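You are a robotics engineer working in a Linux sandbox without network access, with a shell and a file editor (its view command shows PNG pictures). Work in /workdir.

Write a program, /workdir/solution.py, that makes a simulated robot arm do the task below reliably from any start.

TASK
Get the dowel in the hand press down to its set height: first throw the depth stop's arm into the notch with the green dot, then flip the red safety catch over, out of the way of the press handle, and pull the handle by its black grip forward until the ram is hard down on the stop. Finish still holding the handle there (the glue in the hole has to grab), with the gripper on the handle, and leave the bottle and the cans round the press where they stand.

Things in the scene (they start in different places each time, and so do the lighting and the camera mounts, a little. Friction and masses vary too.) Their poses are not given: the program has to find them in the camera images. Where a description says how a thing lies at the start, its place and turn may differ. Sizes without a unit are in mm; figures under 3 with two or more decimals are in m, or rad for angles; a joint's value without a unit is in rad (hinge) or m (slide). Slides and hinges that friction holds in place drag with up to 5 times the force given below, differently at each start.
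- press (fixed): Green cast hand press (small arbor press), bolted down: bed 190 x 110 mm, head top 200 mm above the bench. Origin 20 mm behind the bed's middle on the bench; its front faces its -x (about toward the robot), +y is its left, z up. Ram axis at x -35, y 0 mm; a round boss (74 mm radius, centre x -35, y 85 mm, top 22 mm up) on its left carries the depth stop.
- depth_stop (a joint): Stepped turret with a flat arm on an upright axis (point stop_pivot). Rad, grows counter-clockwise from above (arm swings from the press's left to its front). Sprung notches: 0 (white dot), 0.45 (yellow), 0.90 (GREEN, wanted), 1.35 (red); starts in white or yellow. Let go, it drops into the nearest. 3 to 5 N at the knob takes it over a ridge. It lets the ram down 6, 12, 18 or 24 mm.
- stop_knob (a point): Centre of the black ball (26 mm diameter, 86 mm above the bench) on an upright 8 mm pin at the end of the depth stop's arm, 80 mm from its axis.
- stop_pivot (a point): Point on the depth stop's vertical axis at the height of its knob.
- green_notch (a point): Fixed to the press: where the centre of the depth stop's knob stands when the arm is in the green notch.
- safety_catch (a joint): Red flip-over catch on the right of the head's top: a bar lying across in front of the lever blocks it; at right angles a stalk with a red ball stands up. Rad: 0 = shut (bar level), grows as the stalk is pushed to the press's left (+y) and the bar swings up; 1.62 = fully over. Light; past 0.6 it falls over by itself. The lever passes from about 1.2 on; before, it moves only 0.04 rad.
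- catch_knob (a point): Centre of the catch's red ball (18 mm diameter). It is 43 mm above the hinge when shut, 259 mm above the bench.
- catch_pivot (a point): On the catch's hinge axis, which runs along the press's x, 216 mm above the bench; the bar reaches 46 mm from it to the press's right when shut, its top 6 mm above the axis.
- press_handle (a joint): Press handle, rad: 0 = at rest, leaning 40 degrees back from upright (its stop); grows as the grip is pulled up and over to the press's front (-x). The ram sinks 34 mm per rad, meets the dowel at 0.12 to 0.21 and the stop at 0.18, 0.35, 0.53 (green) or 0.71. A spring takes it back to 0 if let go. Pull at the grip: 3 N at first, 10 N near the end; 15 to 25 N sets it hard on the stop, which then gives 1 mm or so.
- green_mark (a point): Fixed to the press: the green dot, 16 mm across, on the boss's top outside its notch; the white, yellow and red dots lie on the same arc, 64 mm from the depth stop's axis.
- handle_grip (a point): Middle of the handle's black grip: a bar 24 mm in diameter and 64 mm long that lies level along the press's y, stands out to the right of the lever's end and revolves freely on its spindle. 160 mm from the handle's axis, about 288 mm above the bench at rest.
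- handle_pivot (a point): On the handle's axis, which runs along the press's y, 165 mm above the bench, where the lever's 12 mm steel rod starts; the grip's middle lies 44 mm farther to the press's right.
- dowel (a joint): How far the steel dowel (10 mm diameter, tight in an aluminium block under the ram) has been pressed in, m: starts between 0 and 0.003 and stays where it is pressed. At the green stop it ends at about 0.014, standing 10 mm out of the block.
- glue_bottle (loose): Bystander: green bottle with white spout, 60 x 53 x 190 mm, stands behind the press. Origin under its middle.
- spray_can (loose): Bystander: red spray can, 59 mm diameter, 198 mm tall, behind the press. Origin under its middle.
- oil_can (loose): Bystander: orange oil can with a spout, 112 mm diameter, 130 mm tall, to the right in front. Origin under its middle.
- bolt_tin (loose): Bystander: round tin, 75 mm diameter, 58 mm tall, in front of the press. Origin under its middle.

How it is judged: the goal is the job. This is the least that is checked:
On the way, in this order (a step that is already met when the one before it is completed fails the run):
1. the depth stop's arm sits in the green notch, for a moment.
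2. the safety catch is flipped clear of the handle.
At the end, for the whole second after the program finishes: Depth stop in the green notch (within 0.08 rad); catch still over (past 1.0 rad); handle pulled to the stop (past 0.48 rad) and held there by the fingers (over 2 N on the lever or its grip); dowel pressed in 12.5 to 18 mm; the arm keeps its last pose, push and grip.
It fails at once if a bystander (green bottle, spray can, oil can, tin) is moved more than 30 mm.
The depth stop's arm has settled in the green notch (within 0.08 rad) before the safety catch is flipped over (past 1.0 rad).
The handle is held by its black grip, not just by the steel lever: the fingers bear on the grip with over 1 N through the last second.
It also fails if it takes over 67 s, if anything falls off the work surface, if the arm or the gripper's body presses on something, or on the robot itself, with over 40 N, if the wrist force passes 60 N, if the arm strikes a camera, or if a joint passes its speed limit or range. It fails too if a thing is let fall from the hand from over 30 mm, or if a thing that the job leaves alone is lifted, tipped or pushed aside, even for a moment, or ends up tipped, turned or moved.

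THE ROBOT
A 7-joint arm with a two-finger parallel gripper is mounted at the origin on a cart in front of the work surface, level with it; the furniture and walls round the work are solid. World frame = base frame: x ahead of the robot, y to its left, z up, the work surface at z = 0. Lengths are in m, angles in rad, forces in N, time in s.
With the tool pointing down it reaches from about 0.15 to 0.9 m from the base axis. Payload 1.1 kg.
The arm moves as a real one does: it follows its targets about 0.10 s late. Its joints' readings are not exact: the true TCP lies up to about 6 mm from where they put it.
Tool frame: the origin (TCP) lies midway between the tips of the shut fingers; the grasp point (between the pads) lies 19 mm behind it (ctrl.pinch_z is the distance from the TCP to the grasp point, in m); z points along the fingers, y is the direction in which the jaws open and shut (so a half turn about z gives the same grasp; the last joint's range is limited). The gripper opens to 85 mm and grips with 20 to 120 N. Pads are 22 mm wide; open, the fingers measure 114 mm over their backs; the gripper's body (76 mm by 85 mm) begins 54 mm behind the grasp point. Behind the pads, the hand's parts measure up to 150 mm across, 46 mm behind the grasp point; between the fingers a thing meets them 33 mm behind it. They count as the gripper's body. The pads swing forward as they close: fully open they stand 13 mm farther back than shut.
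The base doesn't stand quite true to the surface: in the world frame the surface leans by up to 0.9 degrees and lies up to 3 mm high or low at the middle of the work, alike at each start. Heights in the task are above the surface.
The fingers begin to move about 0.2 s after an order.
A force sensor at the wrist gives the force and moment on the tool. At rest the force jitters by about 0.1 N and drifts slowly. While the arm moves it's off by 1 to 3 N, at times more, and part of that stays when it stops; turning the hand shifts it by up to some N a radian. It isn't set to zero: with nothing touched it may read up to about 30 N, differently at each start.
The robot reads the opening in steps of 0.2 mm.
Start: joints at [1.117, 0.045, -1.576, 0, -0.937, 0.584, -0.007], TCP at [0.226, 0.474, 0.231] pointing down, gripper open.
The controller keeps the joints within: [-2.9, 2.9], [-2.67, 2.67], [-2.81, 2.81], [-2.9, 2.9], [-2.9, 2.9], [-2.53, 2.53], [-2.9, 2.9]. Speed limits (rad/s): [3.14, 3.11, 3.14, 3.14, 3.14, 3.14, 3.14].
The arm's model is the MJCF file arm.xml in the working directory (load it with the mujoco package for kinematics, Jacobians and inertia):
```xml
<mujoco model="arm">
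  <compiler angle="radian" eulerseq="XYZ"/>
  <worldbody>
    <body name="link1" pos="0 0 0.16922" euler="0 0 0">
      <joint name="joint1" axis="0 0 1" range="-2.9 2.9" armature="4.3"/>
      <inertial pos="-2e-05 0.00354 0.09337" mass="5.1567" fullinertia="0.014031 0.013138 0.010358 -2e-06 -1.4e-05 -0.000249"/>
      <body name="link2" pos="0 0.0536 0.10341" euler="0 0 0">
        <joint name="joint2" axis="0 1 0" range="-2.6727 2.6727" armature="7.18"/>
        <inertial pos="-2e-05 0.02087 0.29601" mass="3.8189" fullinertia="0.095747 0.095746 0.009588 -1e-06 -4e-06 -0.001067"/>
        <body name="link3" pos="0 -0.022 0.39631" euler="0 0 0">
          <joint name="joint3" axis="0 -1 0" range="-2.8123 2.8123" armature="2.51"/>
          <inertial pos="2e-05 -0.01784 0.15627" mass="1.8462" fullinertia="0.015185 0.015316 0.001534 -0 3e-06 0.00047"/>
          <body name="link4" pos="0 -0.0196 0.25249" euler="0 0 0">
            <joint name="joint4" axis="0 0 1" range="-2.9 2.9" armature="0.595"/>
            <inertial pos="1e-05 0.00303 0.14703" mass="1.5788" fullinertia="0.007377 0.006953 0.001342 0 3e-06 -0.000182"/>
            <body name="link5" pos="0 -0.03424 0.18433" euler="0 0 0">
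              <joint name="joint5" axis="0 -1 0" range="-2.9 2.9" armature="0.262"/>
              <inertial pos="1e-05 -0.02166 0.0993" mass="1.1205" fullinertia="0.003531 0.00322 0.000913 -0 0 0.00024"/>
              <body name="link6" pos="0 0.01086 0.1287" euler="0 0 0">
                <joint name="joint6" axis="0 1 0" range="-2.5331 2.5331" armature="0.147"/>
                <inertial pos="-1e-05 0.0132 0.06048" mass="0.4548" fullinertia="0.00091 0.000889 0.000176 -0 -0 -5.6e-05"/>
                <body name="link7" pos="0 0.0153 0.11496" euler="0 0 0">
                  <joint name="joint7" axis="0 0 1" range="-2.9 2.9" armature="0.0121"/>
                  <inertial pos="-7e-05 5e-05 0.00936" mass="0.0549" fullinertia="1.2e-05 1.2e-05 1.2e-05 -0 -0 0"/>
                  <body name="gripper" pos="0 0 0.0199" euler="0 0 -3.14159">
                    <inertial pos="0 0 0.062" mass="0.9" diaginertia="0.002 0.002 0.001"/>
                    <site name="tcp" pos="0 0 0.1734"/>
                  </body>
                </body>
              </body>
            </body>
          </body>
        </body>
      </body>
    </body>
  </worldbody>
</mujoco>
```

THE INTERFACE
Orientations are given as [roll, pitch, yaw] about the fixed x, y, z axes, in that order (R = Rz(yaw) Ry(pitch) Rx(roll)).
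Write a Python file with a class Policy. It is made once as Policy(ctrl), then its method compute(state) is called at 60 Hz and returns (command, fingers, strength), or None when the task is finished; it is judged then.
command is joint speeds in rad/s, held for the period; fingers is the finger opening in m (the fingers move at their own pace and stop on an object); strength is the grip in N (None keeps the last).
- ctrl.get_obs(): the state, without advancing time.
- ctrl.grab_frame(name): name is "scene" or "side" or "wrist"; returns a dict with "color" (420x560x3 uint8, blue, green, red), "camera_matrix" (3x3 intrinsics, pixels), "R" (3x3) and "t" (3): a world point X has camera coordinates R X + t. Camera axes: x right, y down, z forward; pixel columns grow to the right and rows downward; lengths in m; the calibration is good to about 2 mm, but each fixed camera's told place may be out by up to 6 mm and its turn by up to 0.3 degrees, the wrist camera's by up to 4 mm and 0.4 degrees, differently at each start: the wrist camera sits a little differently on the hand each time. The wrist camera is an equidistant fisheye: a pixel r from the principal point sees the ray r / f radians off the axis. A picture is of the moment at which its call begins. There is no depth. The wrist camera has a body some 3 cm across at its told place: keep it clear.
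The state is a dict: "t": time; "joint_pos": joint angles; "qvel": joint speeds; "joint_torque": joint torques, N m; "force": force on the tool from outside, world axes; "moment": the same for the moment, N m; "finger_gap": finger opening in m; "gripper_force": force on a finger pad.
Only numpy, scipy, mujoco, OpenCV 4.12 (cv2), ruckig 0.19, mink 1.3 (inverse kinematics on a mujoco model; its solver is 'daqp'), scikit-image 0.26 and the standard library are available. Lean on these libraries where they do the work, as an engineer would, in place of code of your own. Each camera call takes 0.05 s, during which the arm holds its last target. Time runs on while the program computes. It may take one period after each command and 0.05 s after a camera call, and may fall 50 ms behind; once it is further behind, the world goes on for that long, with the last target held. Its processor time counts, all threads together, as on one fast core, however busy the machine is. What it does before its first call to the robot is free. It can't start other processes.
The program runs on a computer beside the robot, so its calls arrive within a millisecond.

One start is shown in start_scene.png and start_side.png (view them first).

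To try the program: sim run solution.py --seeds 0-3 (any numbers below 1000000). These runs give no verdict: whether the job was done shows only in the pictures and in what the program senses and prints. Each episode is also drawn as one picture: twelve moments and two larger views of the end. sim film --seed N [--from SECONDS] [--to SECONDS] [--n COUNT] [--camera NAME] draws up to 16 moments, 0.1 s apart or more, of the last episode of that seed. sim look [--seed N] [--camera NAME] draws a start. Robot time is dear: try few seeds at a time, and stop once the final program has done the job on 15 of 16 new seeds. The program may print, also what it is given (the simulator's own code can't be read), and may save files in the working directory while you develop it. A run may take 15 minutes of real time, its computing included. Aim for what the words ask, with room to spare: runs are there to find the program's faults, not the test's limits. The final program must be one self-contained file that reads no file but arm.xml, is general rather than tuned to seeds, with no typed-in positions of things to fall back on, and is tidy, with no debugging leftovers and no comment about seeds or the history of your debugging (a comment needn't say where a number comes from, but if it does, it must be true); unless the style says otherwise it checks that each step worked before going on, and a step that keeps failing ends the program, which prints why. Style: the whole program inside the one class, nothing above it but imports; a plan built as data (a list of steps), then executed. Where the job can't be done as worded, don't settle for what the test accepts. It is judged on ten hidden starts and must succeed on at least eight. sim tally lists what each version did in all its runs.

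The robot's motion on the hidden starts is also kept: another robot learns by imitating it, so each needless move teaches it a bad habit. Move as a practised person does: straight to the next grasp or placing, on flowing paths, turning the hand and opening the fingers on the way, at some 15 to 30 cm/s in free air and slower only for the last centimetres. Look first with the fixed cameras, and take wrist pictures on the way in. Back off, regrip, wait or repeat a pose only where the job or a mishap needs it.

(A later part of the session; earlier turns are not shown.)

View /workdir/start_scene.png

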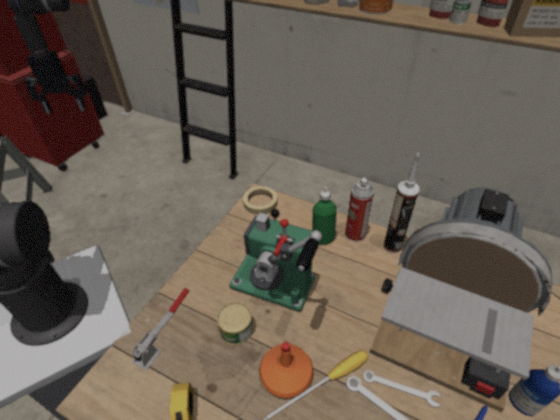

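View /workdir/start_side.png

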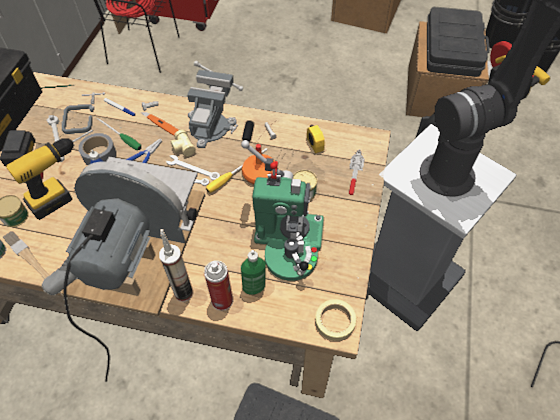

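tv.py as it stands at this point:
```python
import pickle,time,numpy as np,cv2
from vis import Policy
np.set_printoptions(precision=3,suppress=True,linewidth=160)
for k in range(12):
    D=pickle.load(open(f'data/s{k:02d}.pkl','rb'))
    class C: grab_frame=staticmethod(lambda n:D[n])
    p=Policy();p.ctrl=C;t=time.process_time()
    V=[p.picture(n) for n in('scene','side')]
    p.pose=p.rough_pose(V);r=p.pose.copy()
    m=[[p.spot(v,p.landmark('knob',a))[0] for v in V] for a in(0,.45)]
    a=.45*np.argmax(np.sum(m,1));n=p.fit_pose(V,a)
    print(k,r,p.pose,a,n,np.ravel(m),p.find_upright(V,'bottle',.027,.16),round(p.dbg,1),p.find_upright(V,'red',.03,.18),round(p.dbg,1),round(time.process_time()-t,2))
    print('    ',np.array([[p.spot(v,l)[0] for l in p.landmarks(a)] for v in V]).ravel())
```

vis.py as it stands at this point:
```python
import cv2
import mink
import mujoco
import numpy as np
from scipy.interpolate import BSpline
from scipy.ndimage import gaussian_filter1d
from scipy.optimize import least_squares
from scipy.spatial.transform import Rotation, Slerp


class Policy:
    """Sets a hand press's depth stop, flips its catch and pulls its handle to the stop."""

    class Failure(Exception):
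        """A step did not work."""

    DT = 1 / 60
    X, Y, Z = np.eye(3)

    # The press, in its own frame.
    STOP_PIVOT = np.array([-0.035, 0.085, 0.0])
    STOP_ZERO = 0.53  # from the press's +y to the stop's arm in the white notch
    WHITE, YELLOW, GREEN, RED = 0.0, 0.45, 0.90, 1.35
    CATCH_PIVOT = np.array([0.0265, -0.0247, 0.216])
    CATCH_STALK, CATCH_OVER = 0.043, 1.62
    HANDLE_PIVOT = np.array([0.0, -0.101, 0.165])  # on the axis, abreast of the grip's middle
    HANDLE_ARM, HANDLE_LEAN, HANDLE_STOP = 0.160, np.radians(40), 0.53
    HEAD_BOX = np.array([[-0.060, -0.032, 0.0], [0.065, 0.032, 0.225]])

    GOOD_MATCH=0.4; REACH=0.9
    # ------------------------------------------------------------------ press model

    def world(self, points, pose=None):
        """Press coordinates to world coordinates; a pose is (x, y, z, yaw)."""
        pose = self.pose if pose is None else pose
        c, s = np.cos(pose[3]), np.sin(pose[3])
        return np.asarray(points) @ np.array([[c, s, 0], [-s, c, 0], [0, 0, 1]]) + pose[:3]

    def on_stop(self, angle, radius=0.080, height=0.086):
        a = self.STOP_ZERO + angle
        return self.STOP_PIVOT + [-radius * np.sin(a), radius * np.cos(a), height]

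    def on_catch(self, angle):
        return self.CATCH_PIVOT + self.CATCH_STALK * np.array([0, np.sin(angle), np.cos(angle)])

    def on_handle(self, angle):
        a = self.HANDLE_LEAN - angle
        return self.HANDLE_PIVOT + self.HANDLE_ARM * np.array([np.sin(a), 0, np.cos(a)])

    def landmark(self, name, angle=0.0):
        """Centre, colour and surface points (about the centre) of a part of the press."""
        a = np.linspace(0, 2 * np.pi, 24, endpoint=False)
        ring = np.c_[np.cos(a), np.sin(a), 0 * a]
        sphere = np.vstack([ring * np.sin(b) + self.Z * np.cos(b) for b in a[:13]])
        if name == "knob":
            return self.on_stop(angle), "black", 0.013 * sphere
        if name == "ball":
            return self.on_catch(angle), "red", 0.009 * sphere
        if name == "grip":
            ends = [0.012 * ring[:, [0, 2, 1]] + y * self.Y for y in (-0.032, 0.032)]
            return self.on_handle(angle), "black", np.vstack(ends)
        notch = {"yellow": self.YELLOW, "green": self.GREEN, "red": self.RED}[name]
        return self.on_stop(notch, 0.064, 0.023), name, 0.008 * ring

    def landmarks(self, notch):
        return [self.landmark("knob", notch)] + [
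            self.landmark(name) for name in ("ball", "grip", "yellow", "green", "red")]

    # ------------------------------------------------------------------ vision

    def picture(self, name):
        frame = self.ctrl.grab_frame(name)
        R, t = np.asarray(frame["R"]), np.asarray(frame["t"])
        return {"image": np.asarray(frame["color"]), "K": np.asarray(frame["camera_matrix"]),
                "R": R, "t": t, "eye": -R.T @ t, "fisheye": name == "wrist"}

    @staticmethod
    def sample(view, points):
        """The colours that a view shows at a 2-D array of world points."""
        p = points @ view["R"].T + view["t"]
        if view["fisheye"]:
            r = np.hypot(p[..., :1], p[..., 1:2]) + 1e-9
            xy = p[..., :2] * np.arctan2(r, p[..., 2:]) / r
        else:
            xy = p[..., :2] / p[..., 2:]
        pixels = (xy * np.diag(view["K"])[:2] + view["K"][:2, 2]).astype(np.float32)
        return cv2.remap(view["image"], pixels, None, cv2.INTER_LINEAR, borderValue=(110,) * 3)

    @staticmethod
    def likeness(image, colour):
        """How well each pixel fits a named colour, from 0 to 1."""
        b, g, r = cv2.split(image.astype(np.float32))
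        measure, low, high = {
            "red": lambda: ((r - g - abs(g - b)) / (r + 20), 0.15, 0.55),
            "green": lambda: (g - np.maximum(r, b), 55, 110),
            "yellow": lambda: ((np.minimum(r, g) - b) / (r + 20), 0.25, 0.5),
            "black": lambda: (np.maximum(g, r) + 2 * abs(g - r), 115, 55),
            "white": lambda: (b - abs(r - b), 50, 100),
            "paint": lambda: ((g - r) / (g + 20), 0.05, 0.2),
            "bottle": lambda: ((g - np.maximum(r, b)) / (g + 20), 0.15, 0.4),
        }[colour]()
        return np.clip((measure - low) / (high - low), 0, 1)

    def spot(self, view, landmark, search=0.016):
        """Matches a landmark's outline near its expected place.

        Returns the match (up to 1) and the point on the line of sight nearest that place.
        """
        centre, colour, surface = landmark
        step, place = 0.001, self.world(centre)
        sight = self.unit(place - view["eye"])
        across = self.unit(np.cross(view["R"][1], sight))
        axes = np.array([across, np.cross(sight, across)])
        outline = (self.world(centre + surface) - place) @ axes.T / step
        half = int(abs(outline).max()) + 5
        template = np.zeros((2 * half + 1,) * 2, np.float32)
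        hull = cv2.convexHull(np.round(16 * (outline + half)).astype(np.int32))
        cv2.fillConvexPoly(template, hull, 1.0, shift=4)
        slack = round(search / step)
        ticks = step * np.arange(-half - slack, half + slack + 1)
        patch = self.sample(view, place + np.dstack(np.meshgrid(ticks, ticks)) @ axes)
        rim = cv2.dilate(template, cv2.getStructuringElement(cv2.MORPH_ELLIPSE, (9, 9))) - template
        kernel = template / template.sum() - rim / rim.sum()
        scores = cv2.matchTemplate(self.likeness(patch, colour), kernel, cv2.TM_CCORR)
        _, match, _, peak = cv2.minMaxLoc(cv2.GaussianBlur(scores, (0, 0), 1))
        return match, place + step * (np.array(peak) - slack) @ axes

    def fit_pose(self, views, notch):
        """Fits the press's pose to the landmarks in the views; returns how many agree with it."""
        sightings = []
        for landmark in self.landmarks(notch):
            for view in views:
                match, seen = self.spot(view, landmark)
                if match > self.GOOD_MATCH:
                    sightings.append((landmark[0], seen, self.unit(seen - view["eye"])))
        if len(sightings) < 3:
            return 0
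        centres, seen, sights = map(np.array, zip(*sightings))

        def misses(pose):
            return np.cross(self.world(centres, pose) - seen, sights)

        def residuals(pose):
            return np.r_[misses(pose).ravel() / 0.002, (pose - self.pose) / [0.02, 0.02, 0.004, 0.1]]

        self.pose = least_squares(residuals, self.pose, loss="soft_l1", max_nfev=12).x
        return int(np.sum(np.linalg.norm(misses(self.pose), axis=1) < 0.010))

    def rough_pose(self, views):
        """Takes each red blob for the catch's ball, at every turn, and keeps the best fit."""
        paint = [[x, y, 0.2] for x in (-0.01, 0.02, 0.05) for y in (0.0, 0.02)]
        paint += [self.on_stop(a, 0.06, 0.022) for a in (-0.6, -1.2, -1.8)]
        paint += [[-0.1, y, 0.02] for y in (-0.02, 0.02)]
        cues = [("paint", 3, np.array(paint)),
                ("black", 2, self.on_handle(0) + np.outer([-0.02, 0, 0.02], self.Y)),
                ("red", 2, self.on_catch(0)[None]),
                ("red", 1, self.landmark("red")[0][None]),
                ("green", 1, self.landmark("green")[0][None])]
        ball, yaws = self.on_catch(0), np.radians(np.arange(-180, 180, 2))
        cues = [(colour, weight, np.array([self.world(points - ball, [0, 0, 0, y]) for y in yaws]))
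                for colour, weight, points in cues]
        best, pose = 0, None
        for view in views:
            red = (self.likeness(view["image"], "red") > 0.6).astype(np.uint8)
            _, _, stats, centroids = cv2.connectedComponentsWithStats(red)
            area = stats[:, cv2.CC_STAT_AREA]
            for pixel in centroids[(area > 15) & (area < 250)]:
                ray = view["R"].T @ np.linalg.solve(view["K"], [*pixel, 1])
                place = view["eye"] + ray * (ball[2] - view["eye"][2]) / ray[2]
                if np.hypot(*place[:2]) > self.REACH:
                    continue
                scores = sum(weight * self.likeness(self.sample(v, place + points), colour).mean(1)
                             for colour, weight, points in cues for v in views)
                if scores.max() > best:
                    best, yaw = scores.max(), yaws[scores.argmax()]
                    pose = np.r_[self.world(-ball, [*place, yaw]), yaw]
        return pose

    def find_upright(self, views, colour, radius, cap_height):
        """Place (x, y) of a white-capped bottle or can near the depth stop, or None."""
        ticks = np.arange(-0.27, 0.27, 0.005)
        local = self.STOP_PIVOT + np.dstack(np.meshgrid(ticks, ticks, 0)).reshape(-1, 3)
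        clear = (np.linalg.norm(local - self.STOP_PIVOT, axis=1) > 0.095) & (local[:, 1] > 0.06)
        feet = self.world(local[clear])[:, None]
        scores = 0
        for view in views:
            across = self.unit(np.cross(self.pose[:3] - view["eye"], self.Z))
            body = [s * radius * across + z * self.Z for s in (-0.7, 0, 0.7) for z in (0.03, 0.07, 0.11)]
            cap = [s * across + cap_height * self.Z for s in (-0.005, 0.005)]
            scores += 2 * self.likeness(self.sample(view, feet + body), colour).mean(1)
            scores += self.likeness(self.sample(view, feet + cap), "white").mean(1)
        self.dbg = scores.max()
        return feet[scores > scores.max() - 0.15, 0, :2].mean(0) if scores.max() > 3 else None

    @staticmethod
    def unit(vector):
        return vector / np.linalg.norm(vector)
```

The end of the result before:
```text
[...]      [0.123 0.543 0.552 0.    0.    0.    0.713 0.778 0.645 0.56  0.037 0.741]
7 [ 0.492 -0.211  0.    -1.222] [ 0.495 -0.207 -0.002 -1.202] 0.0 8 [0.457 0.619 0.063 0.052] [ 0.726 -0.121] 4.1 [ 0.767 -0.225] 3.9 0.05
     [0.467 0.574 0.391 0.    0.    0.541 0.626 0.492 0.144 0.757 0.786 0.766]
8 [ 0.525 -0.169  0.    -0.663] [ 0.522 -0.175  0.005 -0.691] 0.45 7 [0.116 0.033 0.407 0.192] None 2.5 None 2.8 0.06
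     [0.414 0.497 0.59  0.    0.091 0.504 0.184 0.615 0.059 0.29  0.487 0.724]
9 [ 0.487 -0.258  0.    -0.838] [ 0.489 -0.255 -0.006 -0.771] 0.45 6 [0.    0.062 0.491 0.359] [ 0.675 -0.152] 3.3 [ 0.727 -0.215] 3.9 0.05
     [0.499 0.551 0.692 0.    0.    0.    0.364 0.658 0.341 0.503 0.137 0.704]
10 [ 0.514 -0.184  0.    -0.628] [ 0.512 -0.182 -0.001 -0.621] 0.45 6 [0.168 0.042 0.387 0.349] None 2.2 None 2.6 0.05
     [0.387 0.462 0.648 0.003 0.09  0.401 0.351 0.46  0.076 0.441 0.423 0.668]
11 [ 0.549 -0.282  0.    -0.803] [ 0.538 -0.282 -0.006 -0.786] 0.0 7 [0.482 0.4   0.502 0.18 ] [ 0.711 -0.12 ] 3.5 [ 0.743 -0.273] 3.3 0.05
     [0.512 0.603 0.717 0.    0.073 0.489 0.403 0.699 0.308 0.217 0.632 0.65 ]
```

```bash
cd /workdir; python - <<'E'
s=open('vision.txt').read()
a=s.index('        measure, low, high = {');b=s.index('        return np.clip((measure')
s=s[:a]+'''        if colour == "black":  # judged against the darkest pixels, as glare lifts them
            measure = np.maximum(g, r) + 2 * np.maximum(g - r, 0)
            darkest = min(np.percentile(measure, 4), 85)
            low, high = darkest + 55, darkest + 15
        else:
            measure, low, high = {
                "red": lambda: ((r - g - abs(g - b)) / (r + 20), 0.15, 0.55),
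                "green": lambda: (g - np.maximum(r, b), 55, 110),
                "yellow": lambda: ((np.minimum(r, g) - b) / (r + 20), 0.25, 0.5),
                "white": lambda: (np.minimum(b / (r + 1), b / 110), 0.62, 0.76),
                "green paint": lambda: ((g - r) / (g + 20), 0.05, 0.2),
                "red paint": lambda: ((r - g - abs(g - b)) / (r + 20), 0.03, 0.2),
            }[colour]()
'''+s[b:]
s=s.replace('("paint", 3','("green paint", 3')
open('vision.txt','w').write(s)
E
(cat head.txt; echo "    GOOD_MATCH=0.4; REACH=0.9"; cat vision.txt) > vis.py; sed -i "s/'bottle'/'green paint'/; s/'red',.03/'red paint',.03/" tv.py; python tv.py
```

```text
0 [ 0.578 -0.203  0.    -0.698] [ 0.577 -0.199 -0.001 -0.711] 0.45 9 [0.238 0.069 0.453 0.735] [ 0.755 -0.178] 4.7 [ 0.742 -0.261] 5.1 0.08
     [0.458 0.442 0.704 0.001 0.088 0.423 0.733 0.707 0.681 0.412 0.238 0.773]
1 [ 0.459 -0.261  0.    -0.524] [ 0.459 -0.258 -0.002 -0.502] 0.0 9 [0.622 0.737 0.218 0.139] [ 0.726 -0.12 ] 6.0 [ 0.716 -0.268] 3.6 0.06
     [0.628 0.608 0.662 0.065 0.279 0.564 0.744 0.53  0.661 0.    0.738 0.719]
2 [ 0.565 -0.307 -0.    -1.257] [ 0.558 -0.312 -0.011 -1.266] 0.0 9 [0.757 0.741 0.113 0.009] [ 0.747 -0.134] 6.0 [ 0.775 -0.212] 5.4 0.06
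     [0.751 0.635 0.615 0.    0.    0.286 0.741 0.7   0.624 0.621 0.782 0.771]
3 [ 0.504 -0.171  0.    -1.012] [ 0.506 -0.171 -0.001 -1.019] 0.0 8 [0.423 0.69  0.517 0.047] [ 0.696 -0.141] 5.9 [ 0.743 -0.265] 5.8 0.06
     [0.43  0.661 0.619 0.    0.    0.    0.688 0.594 0.687 0.467 0.743 0.77 ]
4 [ 0.534 -0.154  0.    -0.07 ] [ 0.532 -0.153 -0.001 -0.1  ] 0.45 10 [0.248 0.171 0.698 0.729] [ 0.601 -0.048] 4.7 None 2.6 0.07
     [0.705 0.511 0.718 0.122 0.264 0.571 0.712 0.632 0.749 0.398 0.489 0.741]
5 [ 0.537 -0.195  0.    -1.082] [ 0.537 -0.196 -0.001 -1.105] 0.0 8 [0.361 0.716 0.517 0.078] [ 0.729 -0.157] 6.0 [ 0.711 -0.242] 5.6 0.06
     [0.414 0.704 0.593 0.    0.    0.    0.714 0.525 0.668 0.784 0.789 0.752]
6 [ 0.445 -0.241  0.    -0.873] [ 0.444 -0.237 -0.006 -0.842] 0.45 7 [0.024 0.14  0.3   0.698] [ 0.718 -0.116] 5.5 [ 0.708 -0.243] 5.7 0.07
     [0.298 0.543 0.649 0.    0.    0.    0.709 0.775 0.646 0.553 0.039 0.737]
7 [ 0.492 -0.211  0.    -1.222] [ 0.493 -0.207 -0.003 -1.209] 0.0 10 [0.596 0.715 0.111 0.073] [ 0.724 -0.125] 6.0 [ 0.771 -0.227] 5.1 0.06
     [0.607 0.568 0.432 0.    0.    0.546 0.722 0.49  0.702 0.769 0.786 0.775]
8 [ 0.52  -0.176 -0.    -0.663] [ 0.522 -0.175  0.005 -0.684] 0.45 9 [0.243 0.25  0.469 0.739] [ 0.71  -0.157] 4.4 [ 0.743 -0.252] 5.0 0.06
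     [0.472 0.498 0.675 0.006 0.091 0.506 0.733 0.606 0.697 0.292 0.485 0.729]
9 [ 0.487 -0.258  0.    -0.838] [ 0.49  -0.255 -0.007 -0.762] 0.45 8 [0.071 0.223 0.619 0.724] [ 0.675 -0.154] 5.0 [ 0.719 -0.222] 5.8 0.06
     [0.627 0.552 0.676 0.    0.    0.    0.733 0.662 0.652 0.498 0.136 0.709]
10 [ 0.514 -0.184  0.    -0.628] [ 0.512 -0.183 -0.    -0.631] 0.45 9 [0.311 0.168 0.535 0.758] [ 0.62  -0.051] 3.9 [ 0.768 -0.18 ] 5.0 0.06
     [0.538 0.46  0.713 0.003 0.09  0.401 0.753 0.459 0.717 0.443 0.423 0.668]
11 [ 0.549 -0.282  0.    -0.803] [ 0.54  -0.283 -0.005 -0.79 ] 0.0 9 [0.501 0.717 0.566 0.342] [ 0.708 -0.123] 5.3 [ 0.741 -0.273] 5.0 0.06
     [0.574 0.602 0.726 0.    0.074 0.49  0.712 0.697 0.646 0.218 0.632 0.649]
```

```bash
cd /workdir; cat > tb.py <<'E'
import pickle,time,numpy as np,cv2
from vis import Policy
T=[]
for k in (0,2,4,8,10,11):
    D=pickle.load(open(f'data/s{k:02d}.pkl','rb'))
    class C: grab_frame=staticmethod(lambda n:D[n])
    p=Policy();p.ctrl=C
    V=[p.picture(n) for n in('scene','side')]
    p.pose=p.rough_pose(V);p.fit_pose(V,0)
    B=[(p.find_upright(V,'green paint',.027,.16),.16),(p.find_upright(V,'red paint',.03,.18),.18)]
    for v,o in zip(V,((250,150),(190,220))):
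        im=cv2.resize(v['image'][o[1]:o[1]+130,o[0]:o[0]+130],None,fx=3,fy=3,interpolation=cv2.INTER_CUBIC)
        for b,h in B:
            if b is not None:
                for z in (0,.07,h):
                    c=v['K']@(v['R']@[*b,z]+v['t']);cv2.circle(im,tuple(((c[:2]/c[2]-o)*3+1).astype(int)),2,(255,0,255),-1)
        T.append(im)
    if k in(4,10):
        for n,(x,y) in {4:[('side',(271,274))],10:[('scene',(311,176)),('side',(261,278))]}[k]: print(k,n,D[n]['color'][y,x-4:x+5].tolist())
cv2.imwrite('pics/z.png',cv2.vconcat([cv2.hconcat(T[i:i+4]) for i in(0,4,8)]))
E
python tb.py
```

View /workdir/pics/z.png

```text
4 side [[179, 199, 209], [159, 177, 186], [131, 146, 155], [150, 165, 171], [196, 216, 218], [204, 222, 224], [199, 220, 225], [188, 209, 216], [135, 159, 156]]
10 scene [[107, 116, 124], [116, 127, 133], [120, 130, 138], [131, 140, 147], [130, 140, 148], [125, 137, 144], [114, 126, 132], [107, 119, 126], [104, 117, 127]]
10 side [[179, 205, 219], [179, 206, 221], [153, 176, 193], [146, 169, 185], [178, 203, 220], [182, 210, 221], [183, 210, 222], [164, 188, 203], [99, 135, 141]]
```

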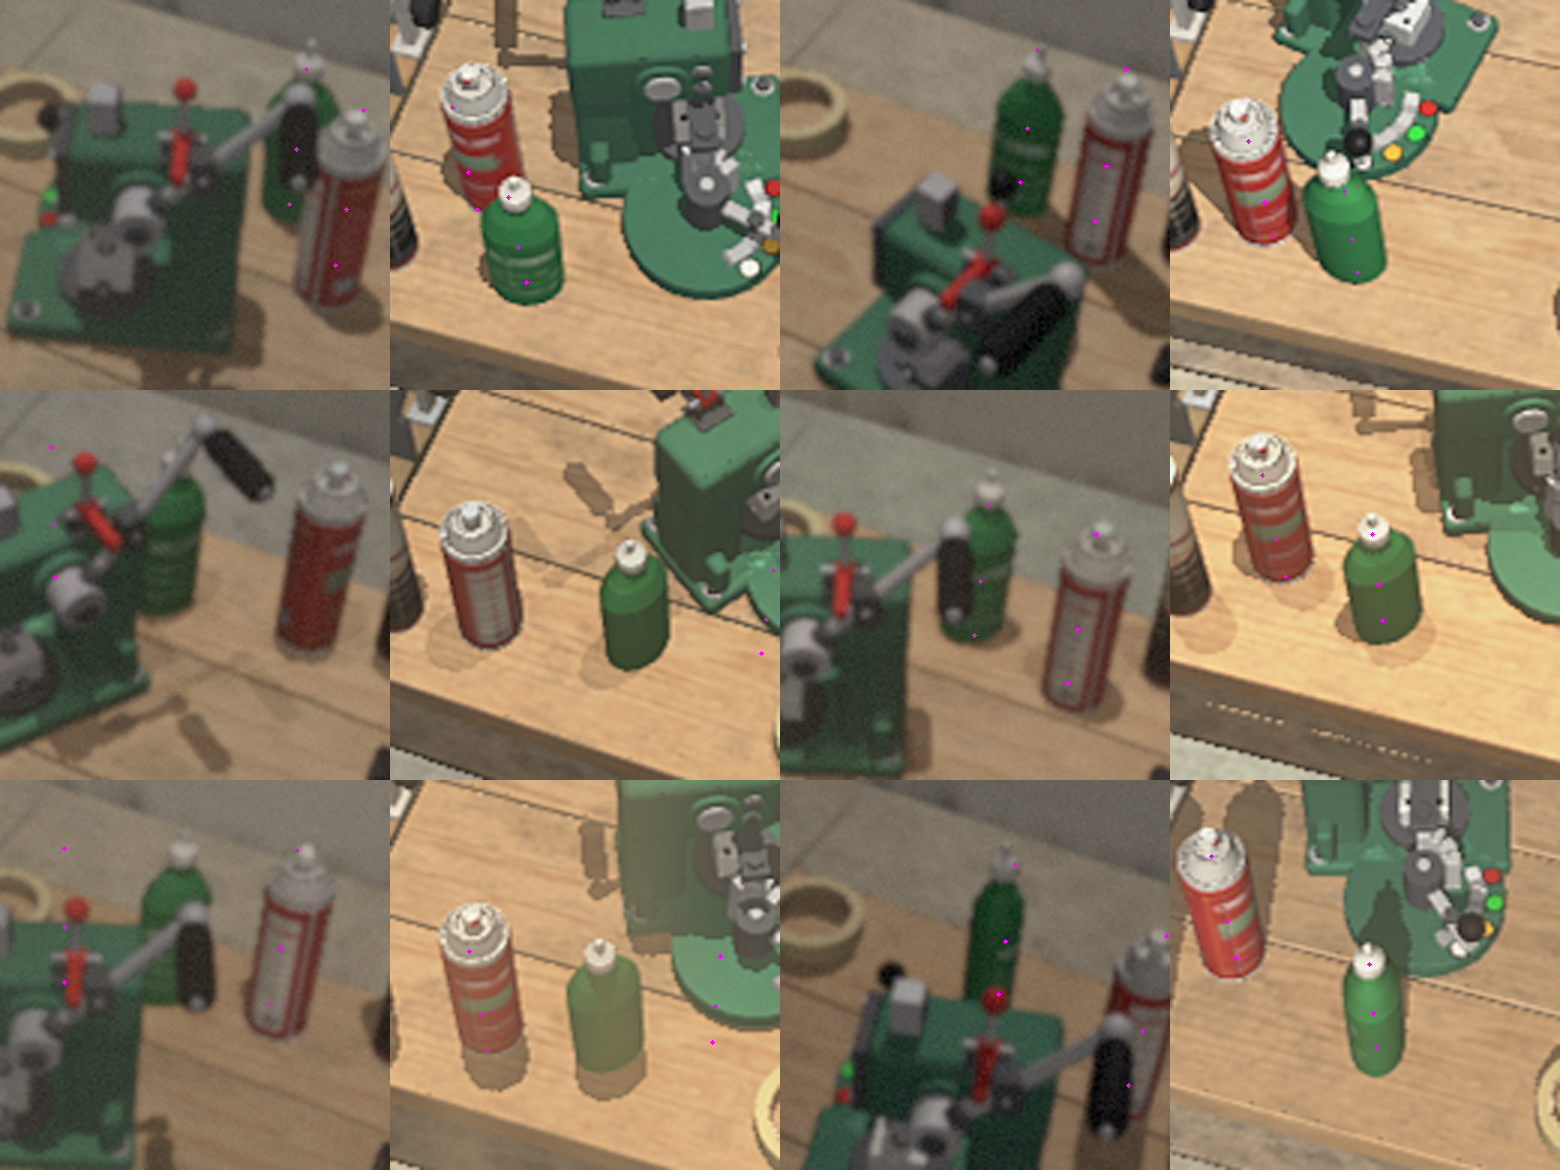

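```bash
cd /workdir; python - <<'E'
s=open('vision.txt').read()
s=s.replace('''lambda: ((g - r) / (g + 20), 0.05, 0.2)''','''lambda: (np.minimum(1.2 * g - r, g - b) / (g + 20), 0.1, 0.18)''')
a=s.index('    def find_upright');b=s.index('    @staticmethod\n    def unit')
s=s[:a]+'''    def find_upright(self, views, colour, cap_height):
        """Place (x, y) of a white-capped bottle or can near the press, or None."""
        ticks = np.arange(-0.3, 0.3, 0.005)
        grid = np.dstack(np.meshgrid(ticks, ticks, 0)).reshape(-1, 3)
        local = self.STOP_PIVOT + grid[np.linalg.norm(grid, axis=1) > 0.1]
        feet = self.world(local[(local[:, 1] > 0.07) | (local[:, 0] > 0.1)])[:, None]
        scores = 1
        for view in views:
            across = self.unit(np.cross(self.pose[:3] - view["eye"], self.Z))
            body = [s * across + z * self.Z for s in (-0.018, 0, 0.018) for z in (0.02, 0.06, 0.11)]
            cap = [s * across + (cap_height + z) * self.Z
                   for s in (-0.006, 0.006) for z in (-0.01, 0.01)]
            for points, name in ((body, colour), (cap, "white")):
                scores *= 0.1 + 0.9 * self.likeness(self.sample(view, feet + points), name).mean(1)
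        self.dbg = scores.max()
        return feet[scores > 0.9 * scores.max(), 0, :2].mean(0) if scores.max() > 0.2 else None

'''+s[b:]
open('vision.txt','w').write(s)
E
(cat head.txt; echo "    GOOD_MATCH=0.4; REACH=0.9"; cat vision.txt) > vis.py; sed -i "s/,.027,.16/,.163/; s/,.03,.18/,.175/; s/dbg,1/dbg,2/g" tv.py; python tv.py | grep -v '^  '
```

```text
0 [ 0.577 -0.198  0.    -0.733] [ 0.578 -0.199 -0.002 -0.707] 0.45 9 [0.298 0.076 0.456 0.732] [ 0.751 -0.175] 0.49 [ 0.717 -0.274] 0.78 0.08
1 [ 0.459 -0.261  0.    -0.524] [ 0.459 -0.258 -0.002 -0.502] 0.0 9 [0.622 0.737 0.218 0.139] [ 0.724 -0.119] 0.95 [ 0.741 -0.274] 1.0 0.08
2 [ 0.565 -0.307 -0.    -1.257] [ 0.558 -0.312 -0.011 -1.266] 0.0 9 [0.757 0.741 0.113 0.009] [ 0.746 -0.136] 0.9 [ 0.768 -0.215] 0.72 0.07
3 [ 0.506 -0.171  0.    -1.047] [ 0.506 -0.171 -0.001 -1.018] 0.0 8 [0.436 0.691 0.511 0.082] [ 0.703 -0.137] 1.0 [ 0.738 -0.275] 0.8 0.08
4 [ 0.534 -0.154  0.    -0.07 ] [ 0.532 -0.153 -0.001 -0.1  ] 0.45 10 [0.248 0.171 0.698 0.729] [ 0.681 -0.128] 0.94 [ 0.769 -0.217] 0.63 0.08
5 [ 0.537 -0.195  0.    -1.082] [ 0.537 -0.196 -0.001 -1.105] 0.0 8 [0.361 0.716 0.517 0.078] [ 0.729 -0.155] 1.0 [ 0.726 -0.243] 1.0 0.08
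6 [ 0.445 -0.241  0.    -0.873] [ 0.444 -0.237 -0.006 -0.842] 0.45 7 [0.024 0.14  0.3   0.698] [ 0.72  -0.114] 0.77 [ 0.709 -0.239] 0.99 0.08
7 [ 0.492 -0.211  0.    -1.222] [ 0.493 -0.207 -0.003 -1.209] 0.0 10 [0.596 0.715 0.111 0.073] [ 0.727 -0.118] 0.99 [ 0.771 -0.224] 0.6 0.08
8 [ 0.52  -0.176 -0.    -0.663] [ 0.522 -0.175  0.005 -0.684] 0.45 9 [0.243 0.25  0.469 0.739] [ 0.712 -0.153] 0.7 [ 0.739 -0.254] 0.65 0.08
9 [ 0.487 -0.258  0.    -0.838] [ 0.49  -0.255 -0.007 -0.762] 0.45 8 [0.071 0.223 0.619 0.724] [ 0.682 -0.148] 0.94 [ 0.718 -0.226] 0.99 0.08
10 [ 0.514 -0.184  0.    -0.628] [ 0.512 -0.183 -0.    -0.631] 0.45 9 [0.311 0.168 0.535 0.758] [ 0.693 -0.107] 0.51 [ 0.768 -0.18 ] 0.59 0.08
11 [ 0.549 -0.282  0.    -0.803] [ 0.54  -0.283 -0.005 -0.79 ] 0.0 9 [0.501 0.717 0.566 0.342] [ 0.711 -0.12 ] 0.7 [ 0.745 -0.273] 0.51 0.08
```

```bash
cd /workdir; sed -i '/self.dbg/d' vision.txt; cat > main.txt <<'E'
    # Bystanders: colour, height of the white cap, and cylinders as (radius, height).
    UPRIGHTS = [("green paint", 0.163, [(0.030, 0.140), (0.013, 0.190)]),
                ("red paint", 0.175, [(0.030, 0.198)])]

    # Fingers, body, wrist and camera as spheres (x, y, z, radius) about the grasp point.
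    HAND = np.array([[0, s * y, z, r] for s in (-1, 1) for y, z, r in (
        (0.030, 0.005, 0.013), (0.040, -0.025, 0.018), (0.052, -0.046, 0.020))]
        + [[0, 0, z, 0.048] for z in (-0.09, -0.14, -0.19)] + [[0.083, 0.014, -0.124, 0.025]])
    LEAN = np.radians(15)  # of the hand toward the press's front, at the catch and the handle

    REACH = 0.9
    GOOD_MATCH = 0.4
    FAST, SLOW, ACCELERATION, TURN_RATE, JOINT_RATE = 0.28, 0.07, 0.8, 1.2, 2.0
    BUMP_FORCE, SET_FORCE, MOST_FORCE = 25.0, 22.0, 40.0
    TRIES = 3

    def __init__(self, ctrl):
        self.ctrl = ctrl
        model = mujoco.MjModel.from_xml_path("arm.xml")
        self.arm = mink.Configuration(model)  # the commanded joint angles
        self.tool_task = mink.FrameTask("tcp", "site", position_cost=1.0, orientation_cost=0.3)
        self.posture_task = mink.PostureTask(model, cost=0.003, gain=0.01)
        self.limits = [mink.ConfigurationLimit(model, min_distance_from_limits=0.05),
                       mink.VelocityLimit(model, {model.joint(i).name: self.JOINT_RATE
                                                  for i in range(model.njnt)})]
        self.state = ctrl.get_obs()
        self.arm.update(np.array(self.state["joint_pos"]))
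        self.posture_task.set_target_from_configuration(self.arm)
        tcp = self.arm.get_transform_frame_to_world("tcp", "site")
        self.turn = Rotation.from_matrix(tcp.rotation().as_matrix())
        self.point = tcp.translation() - self.turn.apply(ctrl.pinch_z * self.Z)
        self.fingers, self.strength = 0.085, 20.0
        self.force = np.array(self.state["force"], float)
        self.free_force = self.force.copy()
        self.pose = self.notch = None
        self.cylinders = []

        # Name, action, and the step to go back to if it fails.
        plan = [
            ("find the press", self.find_press, "find the press"),
            ("take the knob", self.take_knob, "take the knob"),
            ("throw the stop", self.throw_stop, "take the knob"),
            ("flip the catch", self.flip_catch, "flip the catch"),
            ("take the grip", self.take_grip, "take the grip"),
            ("pull the handle", self.pull_handle, "take the grip"),
        ]
        self.commands = self.execute(plan)

    def compute(self, state):
        self.state = state
        self.force += 0.5 * (np.asarray(state["force"]) - self.force)
        speeds = next(self.commands, None)
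        return None if speeds is None else (speeds, self.fingers, self.strength)

    def execute(self, plan):
        """Runs the plan, yielding joint speeds; after a failure it backs off and tries again."""
        names = [step[0] for step in plan]
        failures = dict.fromkeys(names, 0)
        index = 0
        while index < len(plan):
            name, action, resume = plan[index]
            try:
                yield from action()
                index += 1
            except self.Failure as failure:
                failures[name] += 1
                print(f"'{name}' failed: {failure}")
                if self.pose is not None:
                    yield from self.back_off()
                if failures[name] == self.TRIES:
                    print(f"Giving up: '{name}' failed {self.TRIES} times.")
                    return
                index = names.index(failure.redo or resume)

    # ------------------------------------------------------------------ steps

    def find_press(self):
        views = [self.picture("scene"), self.picture("side")]
        self.pose = self.rough_pose(views)
        if self.pose is None:
            raise self.Failure("the catch's red ball is not in sight")
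        self.notch = self.read_notch(views, (self.WHITE, self.YELLOW))
        if self.notch is None or self.fit_pose(views, self.notch) < 5:
            self.pose = None
            raise self.Failure("too few parts of the press are in sight")
        for colour, cap_height, cylinders in self.UPRIGHTS:
            place = self.find_upright(views, colour, cap_height)
            if place is not None:
                self.cylinders += [(place, *size) for size in cylinders]
        yield self.servo(self.point, self.turn)

    def take_knob(self):
        def look():
            view = self.picture("wrist")
            notch = self.read_notch([view])
            self.notch = self.notch if notch is None else notch
            self.fit_pose([view], self.notch)
            return self.world(self.on_stop(self.notch))

        turn = self.knob_turn()
        knob, back = self.world(self.on_stop(self.notch)), -turn.apply(self.Z)
        height = min(0.19, np.linalg.norm(knob - self.point))
        self.fingers, self.strength = 0.048, 20.0
        yield from self.travel([knob + height * back, knob + 0.4 * height * back, knob], turn,
                               cues=[(0.12, look)], settled=0.08)
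        yield from self.close_on("knob", 0.026, 25.0)

    def throw_stop(self):
        start, turn = self.point - self.world(self.on_stop(self.notch)), self.turn
        swing = self.GREEN - self.notch
        for share in self.ease(0.5 + abs(swing)):
            angle = self.notch + share * swing
            knob = self.world(self.on_stop(angle))
            outward = self.unit(knob - self.world(self.on_stop(angle, radius=0)))
            start = start + self.give(outward) + self.give(self.Z)
            yield self.servo(knob + start, Rotation.from_rotvec(share * swing * self.Z) * turn)
            if np.linalg.norm(self.load()) > self.BUMP_FORCE:
                raise self.Failure("the stop's arm is jammed")
        yield from self.release(0.044)

    def flip_catch(self):
        def check_stop():
            notch = self.read_notch([self.picture("wrist")])
            if notch is None:
                notch = self.read_notch([self.picture("side"), self.picture("scene")])
            if notch != self.GREEN:
                self.notch = self.GREEN if notch is None else notch
                raise self.Failure("the stop is not seen in the green notch", redo="take the knob")
            self.notch = notch

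        def look():
            self.fit_pose([self.picture("wrist")], self.notch)
            return tips(0, 0.024, 0.028)

        def tips(*offset):
            """The grasp point that puts the finger tips at an offset from the catch's hinge."""
            return self.world(self.CATCH_PIVOT + offset) - turn.apply(self.ctrl.pinch_z * self.Z)

        def shut():
            self.fingers = 0.006

        turn = self.work_turn()
        stroke = [tips(0, -0.042, 0.028), tips(0, -0.024, 0.028), tips(0, -0.005, 0.028),
                  tips(0, 0.024, 0.028)]
        if self.point[2] < self.CATCH_PIVOT[2]:  # up from the stop, and round the ram
            way = [np.r_[self.point[:2], z] for z in (self.point[2] + 0.05, stroke[0][2] + 0.03)]
            way.append(tips(-0.05, -0.045, 0.045))
            cues = [(-0.04, check_stop), (-0.06, shut), (0.16, look)]
        else:
            way = [tips(-0.01, -0.045, 0.09)]
            cues = [(np.inf, shut), (0.16, look)]
        yield from self.travel(way + stroke, turn, cues=cues, settled=0.07, slow=0.05)

    def take_grip(self):
        def check_catch():
            self.fingers = 0.056
            for camera in ("wrist", "scene", "side"):
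                view = self.picture(camera)
                if self.spot(view, self.landmark("ball", self.CATCH_OVER), 0.01)[0] > self.GOOD_MATCH:
                    return
            raise self.Failure("the catch is not seen lying over", redo="flip the catch")

        turn = self.work_turn()
        # Aiming a little in front lets the handle come to the fingers, away from its rest stop.
        grip, back = self.world(self.on_handle(0) - 0.002 * self.X), -turn.apply(self.Z)
        lift = np.r_[self.point[:2], grip[2] + 0.065]
        yield from self.travel([lift, grip + 0.08 * back, grip + 0.04 * back, grip], turn,
                               cues=[(-0.03, check_catch)])
        yield from self.close_on("grip", 0.024, 60.0)

    def pull_handle(self):
        """Follows the handle's arc, slowing as the pull grows, until it bears on the stop."""
        start = self.point - self.world(self.on_handle(0))
        angle = speed = steady = 0.0
        deadline = self.state["t"] + 8
        fault = None
        while steady < 0.25 and fault is None:
            grip = self.world(self.on_handle(angle))
            outward = self.unit(grip - self.world(self.HANDLE_PIVOT))
            pull = -self.load() @ self.unit(self.world(self.on_handle(angle + 0.001)) - grip)
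            top = np.interp(self.HANDLE_STOP - angle, [0.03, 0.2], [0.015, 0.09])
            wanted = top * np.clip((self.SET_FORCE - pull) / 12, -1, 1)
            speed = min(wanted, speed + 0.3 * self.DT)
            angle += speed / self.HANDLE_ARM * self.DT
            start = start + self.give(outward) + self.give(self.turn.apply(self.X))
            yield self.servo(self.world(self.on_handle(angle)) + start, self.turn)
            steady = steady + self.DT if abs(pull - self.SET_FORCE) < 2 else 0.0
            if self.state["finger_gap"] < 0.018:
                fault = "the grip slipped out of the fingers"
            elif np.linalg.norm(self.load()) > self.MOST_FORCE:
                fault = "the handle is jammed"
            elif angle > self.HANDLE_STOP + 0.12 or self.state["t"] > deadline:
                fault = "the ram did not settle on the stop"
        if fault is None and angle < self.HANDLE_STOP - 0.08:
            fault = f"the handle stuck at {angle:.2f} rad"
        if fault is not None:
            for share in self.ease(0.4 + 2 * abs(angle)):
                yield self.servo(self.world(self.on_handle((1 - share) * angle)) + start, self.turn)
            raise self.Failure(fault)
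        print(f"Holding the handle on the stop: {angle:.2f} rad of travel, {pull:.0f} N.")

    def back_off(self):
        yield from self.release(max(self.fingers, 0.044))
        yield from self.travel([self.point - self.turn.apply(0.06 * self.Z)], self.turn,
                               slow=0, guarded=False)

    # ------------------------------------------------------------------ hand orientation

    def work_turn(self):
        """Jaws along the press's x, camera on its left, leaning to its front."""
        down = Rotation.from_matrix(np.array([self.Y, self.X, -self.Z]).T)
        return Rotation.from_euler("yz", [-self.LEAN, self.pose[3]]) * down

    def knob_turn(self):
        """The grasp that keeps the hand clear all through the throw and needs least turning."""
        tilts, spins = np.radians(np.arange(-45, 46, 15)), np.radians(np.arange(-60, 91, 15))
        changes = Rotation.from_euler("xyz", [(a, b, c) for a in tilts for b in tilts for c in spins])
        ends = changes * self.work_turn()
        room = np.full(len(ends), 0.025)
        for angle in np.linspace(self.GREEN, self.notch, 5):
            turns = Rotation.from_rotvec((angle - self.GREEN) * self.Z) * ends
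            centres = self.HAND[:, :3] @ turns.inv().as_matrix() + self.world(self.on_stop(angle))
            room = np.minimum(room, (self.clearance(centres) - self.HAND[:, 3]).min(1))
        upright = -ends.apply(self.Z)[:, 2] > np.cos(np.radians(35))
        return turns[int(np.argmax(upright + room - 0.012 * changes.magnitude()))]

    def clearance(self, points):
        """Distance from world points to the press's head or the nearest bystander."""
        local = self.world(points - self.pose[:3], [0, 0, 0, -self.pose[3]])
        distance = np.linalg.norm(local - np.clip(local, *self.HEAD_BOX), axis=-1)
        for place, radius, height in self.cylinders:
            beside = np.linalg.norm(points[..., :2] - place, axis=-1) - radius
            distance = np.minimum(distance, np.hypot(beside.clip(0), (points[..., 2] - height).clip(0)))
        return distance

    # ------------------------------------------------------------------ motion

    def servo(self, point, turn):
        """Joint speeds that take the grasp point to a pose within one period."""
        self.point, self.turn = point, turn
        self.tool_task.set_target(mink.SE3.from_rotation_and_translation(
            mink.SO3.from_matrix(turn.as_matrix()), point + turn.apply(self.ctrl.pinch_z * self.Z)))
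        speeds = mink.solve_ik(self.arm, [self.tool_task, self.posture_task], self.DT, "daqp",
                               damping=1e-4, limits=self.limits)
        self.arm.integrate_inplace(speeds, self.DT)
        return speeds

    def travel(self, way, turn, cues=(), settled=0.0, slow=0.02, guarded=True):
        """Moves along a smooth curve shaped by the way's points, ending on the last.

        A cue (distance, action) acts that far before the end, or after the start if negative;
        it may return a corrected end. Turning and corrections are done `settled` before the
        end, and the last `slow` is taken slowly.
        """
        places, covered = self.timed_path([self.point, *way], slow, settled,
                                          (turn * self.turn.inv()).magnitude())
        length = covered[-1]
        span = max(length - settled, length / 2)
        cues = [(-distance if distance < 0 else length - distance, act) for distance, act in cues]
        turns = Slerp([0, 1], Rotation.concatenate([self.turn, turn]))
        shift, shifted_at = np.zeros(3), 0.0
        self.free_force = self.force.copy()
        for place, done in zip(places, covered):
            if cues and done >= cues[0][0]:
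                end = cues.pop(0)[1]()
                if end is not None:
                    shift, shifted_at = end - way[-1], done
            share = self.smooth((done - shifted_at) / max(0.7 * (length - shifted_at) - slow, 0.01))
            yield self.servo(place + share * shift, turns(self.smooth(done / span)))
            if guarded and np.linalg.norm(self.load()) > self.BUMP_FORCE:
                raise self.Failure("the hand ran into something")

    def timed_path(self, points, slow, settled, turning):
        """Places on a B-spline, one a period, and the distance covered at each."""
        degree = min(3, len(points) - 1)
        knots = np.r_[[0] * degree, np.linspace(0, 1, len(points) - degree + 1), [1] * degree]
        curve, u = BSpline(knots, np.array(points), degree), np.linspace(0, 1, 300)
        places, d1, d2 = curve(u), curve(u, 1), curve(u, 2)
        steps = np.linalg.norm(np.diff(places, axis=0), axis=1) + 1e-9
        s = np.r_[0, np.cumsum(steps)]
        radius = np.linalg.norm(d1, axis=1) ** 3 / (np.linalg.norm(np.cross(d1, d2), axis=1) + 1e-12)
        fast = min(self.FAST, self.TURN_RATE * max(s[-1] - settled, s[-1] / 2) / (turning + 1e-6))
        cap = np.minimum(np.where(s[-1] - s < slow, self.SLOW, fast),
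                         np.sqrt(self.ACCELERATION * radius) + 0.01)
        cap[[0, -1]] = 0
        speed = np.sqrt((cap ** 2 + 2 * self.ACCELERATION * abs(s[:, None] - s)).min(1))
        times = np.r_[0, np.cumsum(2 * steps / (speed[1:] + speed[:-1]))]
        ticks = np.arange(-2 * self.DT, times[-1] + 4 * self.DT, self.DT)
        covered = gaussian_filter1d(np.interp(ticks, times, s), 2, mode="nearest")
        return curve(np.interp(covered, s, u)), covered

    def close_on(self, name, width, strength):
        """Shuts the fingers on a part, letting the hand centre itself on it."""
        self.fingers, self.strength = 0.0, strength
        began, held = self.state["t"], 0.0
        while held < 0.1 and self.state["t"] < began + 1.5:
            gap = self.state["finger_gap"]
            if self.state["t"] < began + 0.2:  # the fingers have yet to move
                self.free_force = self.force.copy()
            gripped = abs(gap - width) < 0.005 and self.state["gripper_force"] > 0.4 * strength
            held = held + self.DT if gripped else 0.0
            yield self.servo(self.point + self.give(self.turn.apply(self.Y)), self.turn)
        if held < 0.1:
            raise self.Failure(f"the fingers shut to {1000 * gap:.0f} mm, not on the {name}")

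    def release(self, opening):
        self.fingers = opening
        deadline = self.state["t"] + 1
        while self.state["finger_gap"] < opening - 0.01 and self.state["t"] < deadline:
            yield self.servo(self.point, self.turn)

    def load(self):
        """The force on the hand since it was last known to be free."""
        return self.force - self.free_force

    def give(self, direction):
        """One period's yielding to the load along a direction."""
        load = self.load() @ direction
        return 0.001 * (load - np.clip(load, -2, 2)) * self.DT * direction

    def ease(self, duration):
        return self.smooth(np.linspace(0, 1, round(duration / self.DT) + 1)[1:])

    @staticmethod
    def smooth(share):
        share = np.clip(share, 0, 1)
        return share * share * (3 - 2 * share)

E
python - <<'E'
s=open('head.txt').read()
s=s.replace('''        """A step did not work."""
''','''        """A step did not work; `redo` names an earlier step that has to be done again."""

        def __init__(self, reason, redo=None):
            super().__init__(reason)
            self.redo = redo
''')
v=open('vision.txt').read()
v=v.replace('''    def fit_pose(''','''    def read_notch(self, views, notches=(WHITE, YELLOW, GREEN, RED)):
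        """The notch in which the stop's knob is seen, or None."""
        matches = np.array([[self.spot(view, self.landmark("knob", notch))[0] for view in views]
                            for notch in notches])
        best = np.argmax((matches ** 3).sum(1))
        return notches[best] if matches[best].max() > self.GOOD_MATCH else None

    def fit_pose(''')
open('solution.py','w').write((s+open('main.txt').read()+v).rstrip()+'\n')
E
cat > dbg_tail.txt <<'E'

import pickle,time
Base=Policy
class Policy(Base):
    def __init__(s,ctrl):
        s.L=[];s.V=[];np.set_printoptions(precision=4,suppress=True,linewidth=160)
        super().__init__(ctrl)
    def picture(s,n):
        v=super().picture(n);s.V.append((s.state['t'],n,v,None if s.pose is None else s.pose.copy(),s.notch));return v
    def fit_pose(s,*a,**k):
        p=s.pose.copy();n=super().fit_pose(*a,**k);print('fit t=%.2f'%s.state['t'],n,s.pose,'d',s.pose-p,s.notch);return n
    def knob_turn(s):
        r=super().knob_turn();print('knob turn x,z',r.apply(s.X),r.apply(s.Z));return r
    def compute(s,st):
        t=time.process_time();r=super().compute(st)
        s.L.append(dict(st,load=s.load(),point=s.point,q=s.arm.q.copy(),cpu=time.process_time()-t,fing=s.fingers,R=s.turn.as_matrix()))
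        if r is None:
            f='data/r_%03d.pkl'%(int(abs(s.V[0][2]['eye'][0])*1e6)%1000);print(f)
            pickle.dump((s.L,s.V,s.pose,s.cylinders),open('/workdir/'+f,'wb'))
        return r
E
cat solution.py dbg_tail.txt > dbg.py
cat > off.py <<'E'
import pickle,numpy as np
from solution import Policy
np.set_printoptions(precision=2,suppress=True,linewidth=160)
for k in range(12):
    D=pickle.load(open(f'data/s{k:02d}.pkl','rb'))
    class C: grab_frame=staticmethod(lambda n:D[n]);get_obs=staticmethod(lambda:D['obs']);pinch_z=.0187
    class P(Policy):
        def spot(s,v,l,search=.016): return (1,s.world(l[0])) if v['fisheye'] else super().spot(v,l,search)
        def read_notch(s,v,*a): return (s.GREEN if s.fingers==.044 else s.notch) if v[0]['fisheye'] else super().read_notch(v,*a)
        def pull_handle(s):
            for a in np.linspace(0,.53,90): yield s.servo(s.world(s.on_handle(a)-.002*s.X),s.turn)
    p=P(C);st=dict(D['obs']);V=[];Q=[];cl=[];e=[]
    while (r:=p.compute(st)) is not None:
        st=dict(st,t=st['t']+1/60,finger_gap=max(r[1],.025),gripper_force=50);V.append(r[0]);Q.append(p.arm.q.copy())
        cl.append((p.clearance(p.turn.apply(p.HAND[:,:3])+p.point)-p.HAND[:,3]).min())
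        e.append(np.linalg.norm(p.tool_task.compute_error(p.arm)[:3]))
    print(k,round(st['t'],1),abs(np.array(V)).max(0),np.min(Q,0),np.max(Q,0),round(min(cl),3),round(max(e),4))
E
python off.py
```

```text
0 10.2 [0.61 0.38 0.45 0.18 0.25 0.35 0.86] [-0.5  -0.1  -1.89 -0.28 -0.99  0.21 -1.36] [ 1.12  0.27 -1.32  0.   -0.73  0.58 -0.01] 0.011 0.0
1 10.6 [0.71 0.53 0.55 0.3  0.33 0.38 1.38] [-0.74 -0.38 -2.22 -0.29 -1.04  0.07 -1.82] [ 1.12  0.11 -1.43  0.06 -0.82  0.58  0.07] 0.011 0.0
2 11.2 [0.5  0.61 0.52 1.31 1.19 1.41 2.  ] [-0.65 -0.32 -2.03 -0.56 -0.98 -0.07 -1.6 ] [ 1.12  0.31 -1.43  0.74 -0.25  0.86  0.63] 0.008 0.0095
3 10.6 [0.67 0.35 0.42 0.15 0.26 0.32 0.87] [-0.5  -0.22 -1.89 -0.29 -0.98  0.26 -1.03] [ 1.12  0.43 -1.44  0.   -0.77  0.65  0.55] 0.011 0.0
4 9.9 [0.67 0.59 0.59 0.34 0.35 0.39 1.25] [-0.51 -0.39 -2.21 -0.2  -1.04  0.09 -1.99] [ 1.12  0.2  -1.33  0.11 -0.8   0.58 -0.01] 0.011 0.0
5 10.8 [0.6  0.39 0.45 0.14 0.24 0.31 0.86] [-0.5  -0.13 -1.77 -0.29 -0.98  0.31 -0.95] [ 1.12  0.53 -1.31  0.   -0.75  0.69  0.57] 0.011 0.0
6 10.1 [0.79 0.39 0.47 0.19 0.31 0.35 0.87] [-0.7  -0.34 -2.13 -0.29 -1.04  0.14 -1.42] [ 1.12  0.05 -1.56  0.   -0.81  0.58 -0.01] 0.011 0.0
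7 10.8 [0.61 0.42 0.51 0.28 0.34 0.51 0.99] [-0.55 -0.21 -2.05 -0.49 -1.01  0.07 -0.9 ] [ 1.12  0.41 -1.53  0.   -0.7   0.58  0.89] 0.011 0.0
8 10.0 [0.7  0.38 0.47 0.2  0.28 0.35 0.87] [-0.51 -0.22 -2.02 -0.28 -1.    0.18 -1.39] [ 1.12  0.13 -1.44  0.   -0.78  0.58 -0.01] 0.011 0.0
9 10.2 [0.7  0.4  0.48 0.18 0.3  0.35 0.92] [-0.67 -0.23 -2.06 -0.28 -1.03  0.14 -1.48] [ 1.12  0.11 -1.44  0.   -0.78  0.58 -0.01] 0.011 0.0
10 10.0 [0.72 0.4  0.48 0.2  0.29 0.35 0.91] [-0.54 -0.26 -2.07 -0.28 -1.01  0.15 -1.47] [ 1.12  0.08 -1.45  0.   -0.79  0.58 -0.01] 0.011 0.0
11 10.8 [0.56 0.43 0.6  0.68 0.37 0.57 1.58] [-0.65 -0.17 -2.13 -0.56 -0.99 -0.08 -1.43] [ 1.12  0.32 -1.3   0.   -0.67  0.58  0.52] 0.011 0.0
```

```bash
cd /workdir; sim run dbg.py --seeds 0-1; ls pics
```

```text
seed 0: ran (16.18 s)
  peaks (forces smoothed over 0.04 s; joint_speed as a share of its limit): {'wrist_N': 29.57, 'joint_speed': 0.27}
  printed:
    fit t=0.00 9 [ 0.5778 -0.1985 -0.0016 -0.7071] d [ 0.0006 -0.0002 -0.0016  0.0259] 0.45
    knob turn x,z [0.9156 0.402  0.    ] [ 0.104  -0.237  -0.9659]
    fit t=2.37 0 [ 0.5778 -0.1985 -0.0016 -0.7071] d [0. 0. 0. 0.] 0.45
    'throw the stop' failed: the stop's arm is jammed
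    knob turn x,z [0.9156 0.402  0.    ] [ 0.104  -0.237  -0.9659]
    fit t=4.68 3 [ 0.5769 -0.2082 -0.0008 -0.7022] d [-0.0009 -0.0097  0.0008  0.005 ] 0.45
    fit t=8.52 5 [ 0.5749 -0.2084  0.0029 -0.7204] d [-0.0021 -0.0002  0.0036 -0.0183] 0.9
    Holding the handle on the stop: 0.58 rad of travel, 21 N.
    data/r_090.pkl
seed 1: ran (14.32 s)
  peaks (forces smoothed over 0.04 s; joint_speed as a share of its limit): {'wrist_N': 22.79, 'joint_speed': 0.42}
  printed:
    fit t=0.00 9 [ 0.4588 -0.2585 -0.0023 -0.5019] d [ 0.0003  0.003  -0.0023  0.0217] 0.0
    knob turn x,z [0.9858 0.1681 0.    ] [ 0.0435 -0.2551 -0.9659]
    fit t=2.32 4 [ 0.4569 -0.2569 -0.0024 -0.4936] d [-0.0019  0.0015 -0.0001  0.0083] 0.0
    fit t=6.62 5 [ 0.4518 -0.2614 -0.0002 -0.5156] d [-0.0051 -0.0045  0.0022 -0.022 ] 0.9
    Holding the handle on the stop: 0.58 rad of travel, 21 N.
    data/r_232.pkl
seed 0 drawn, picture: /workdir/pics/film_14_0.png
seed 1 drawn, picture: /workdir/pics/film_14_1.png
2 run
film_14_0.png
film_14_1.png
look_1.png
look_2.png
look_3.png
scene.png
side.png
z.png
```

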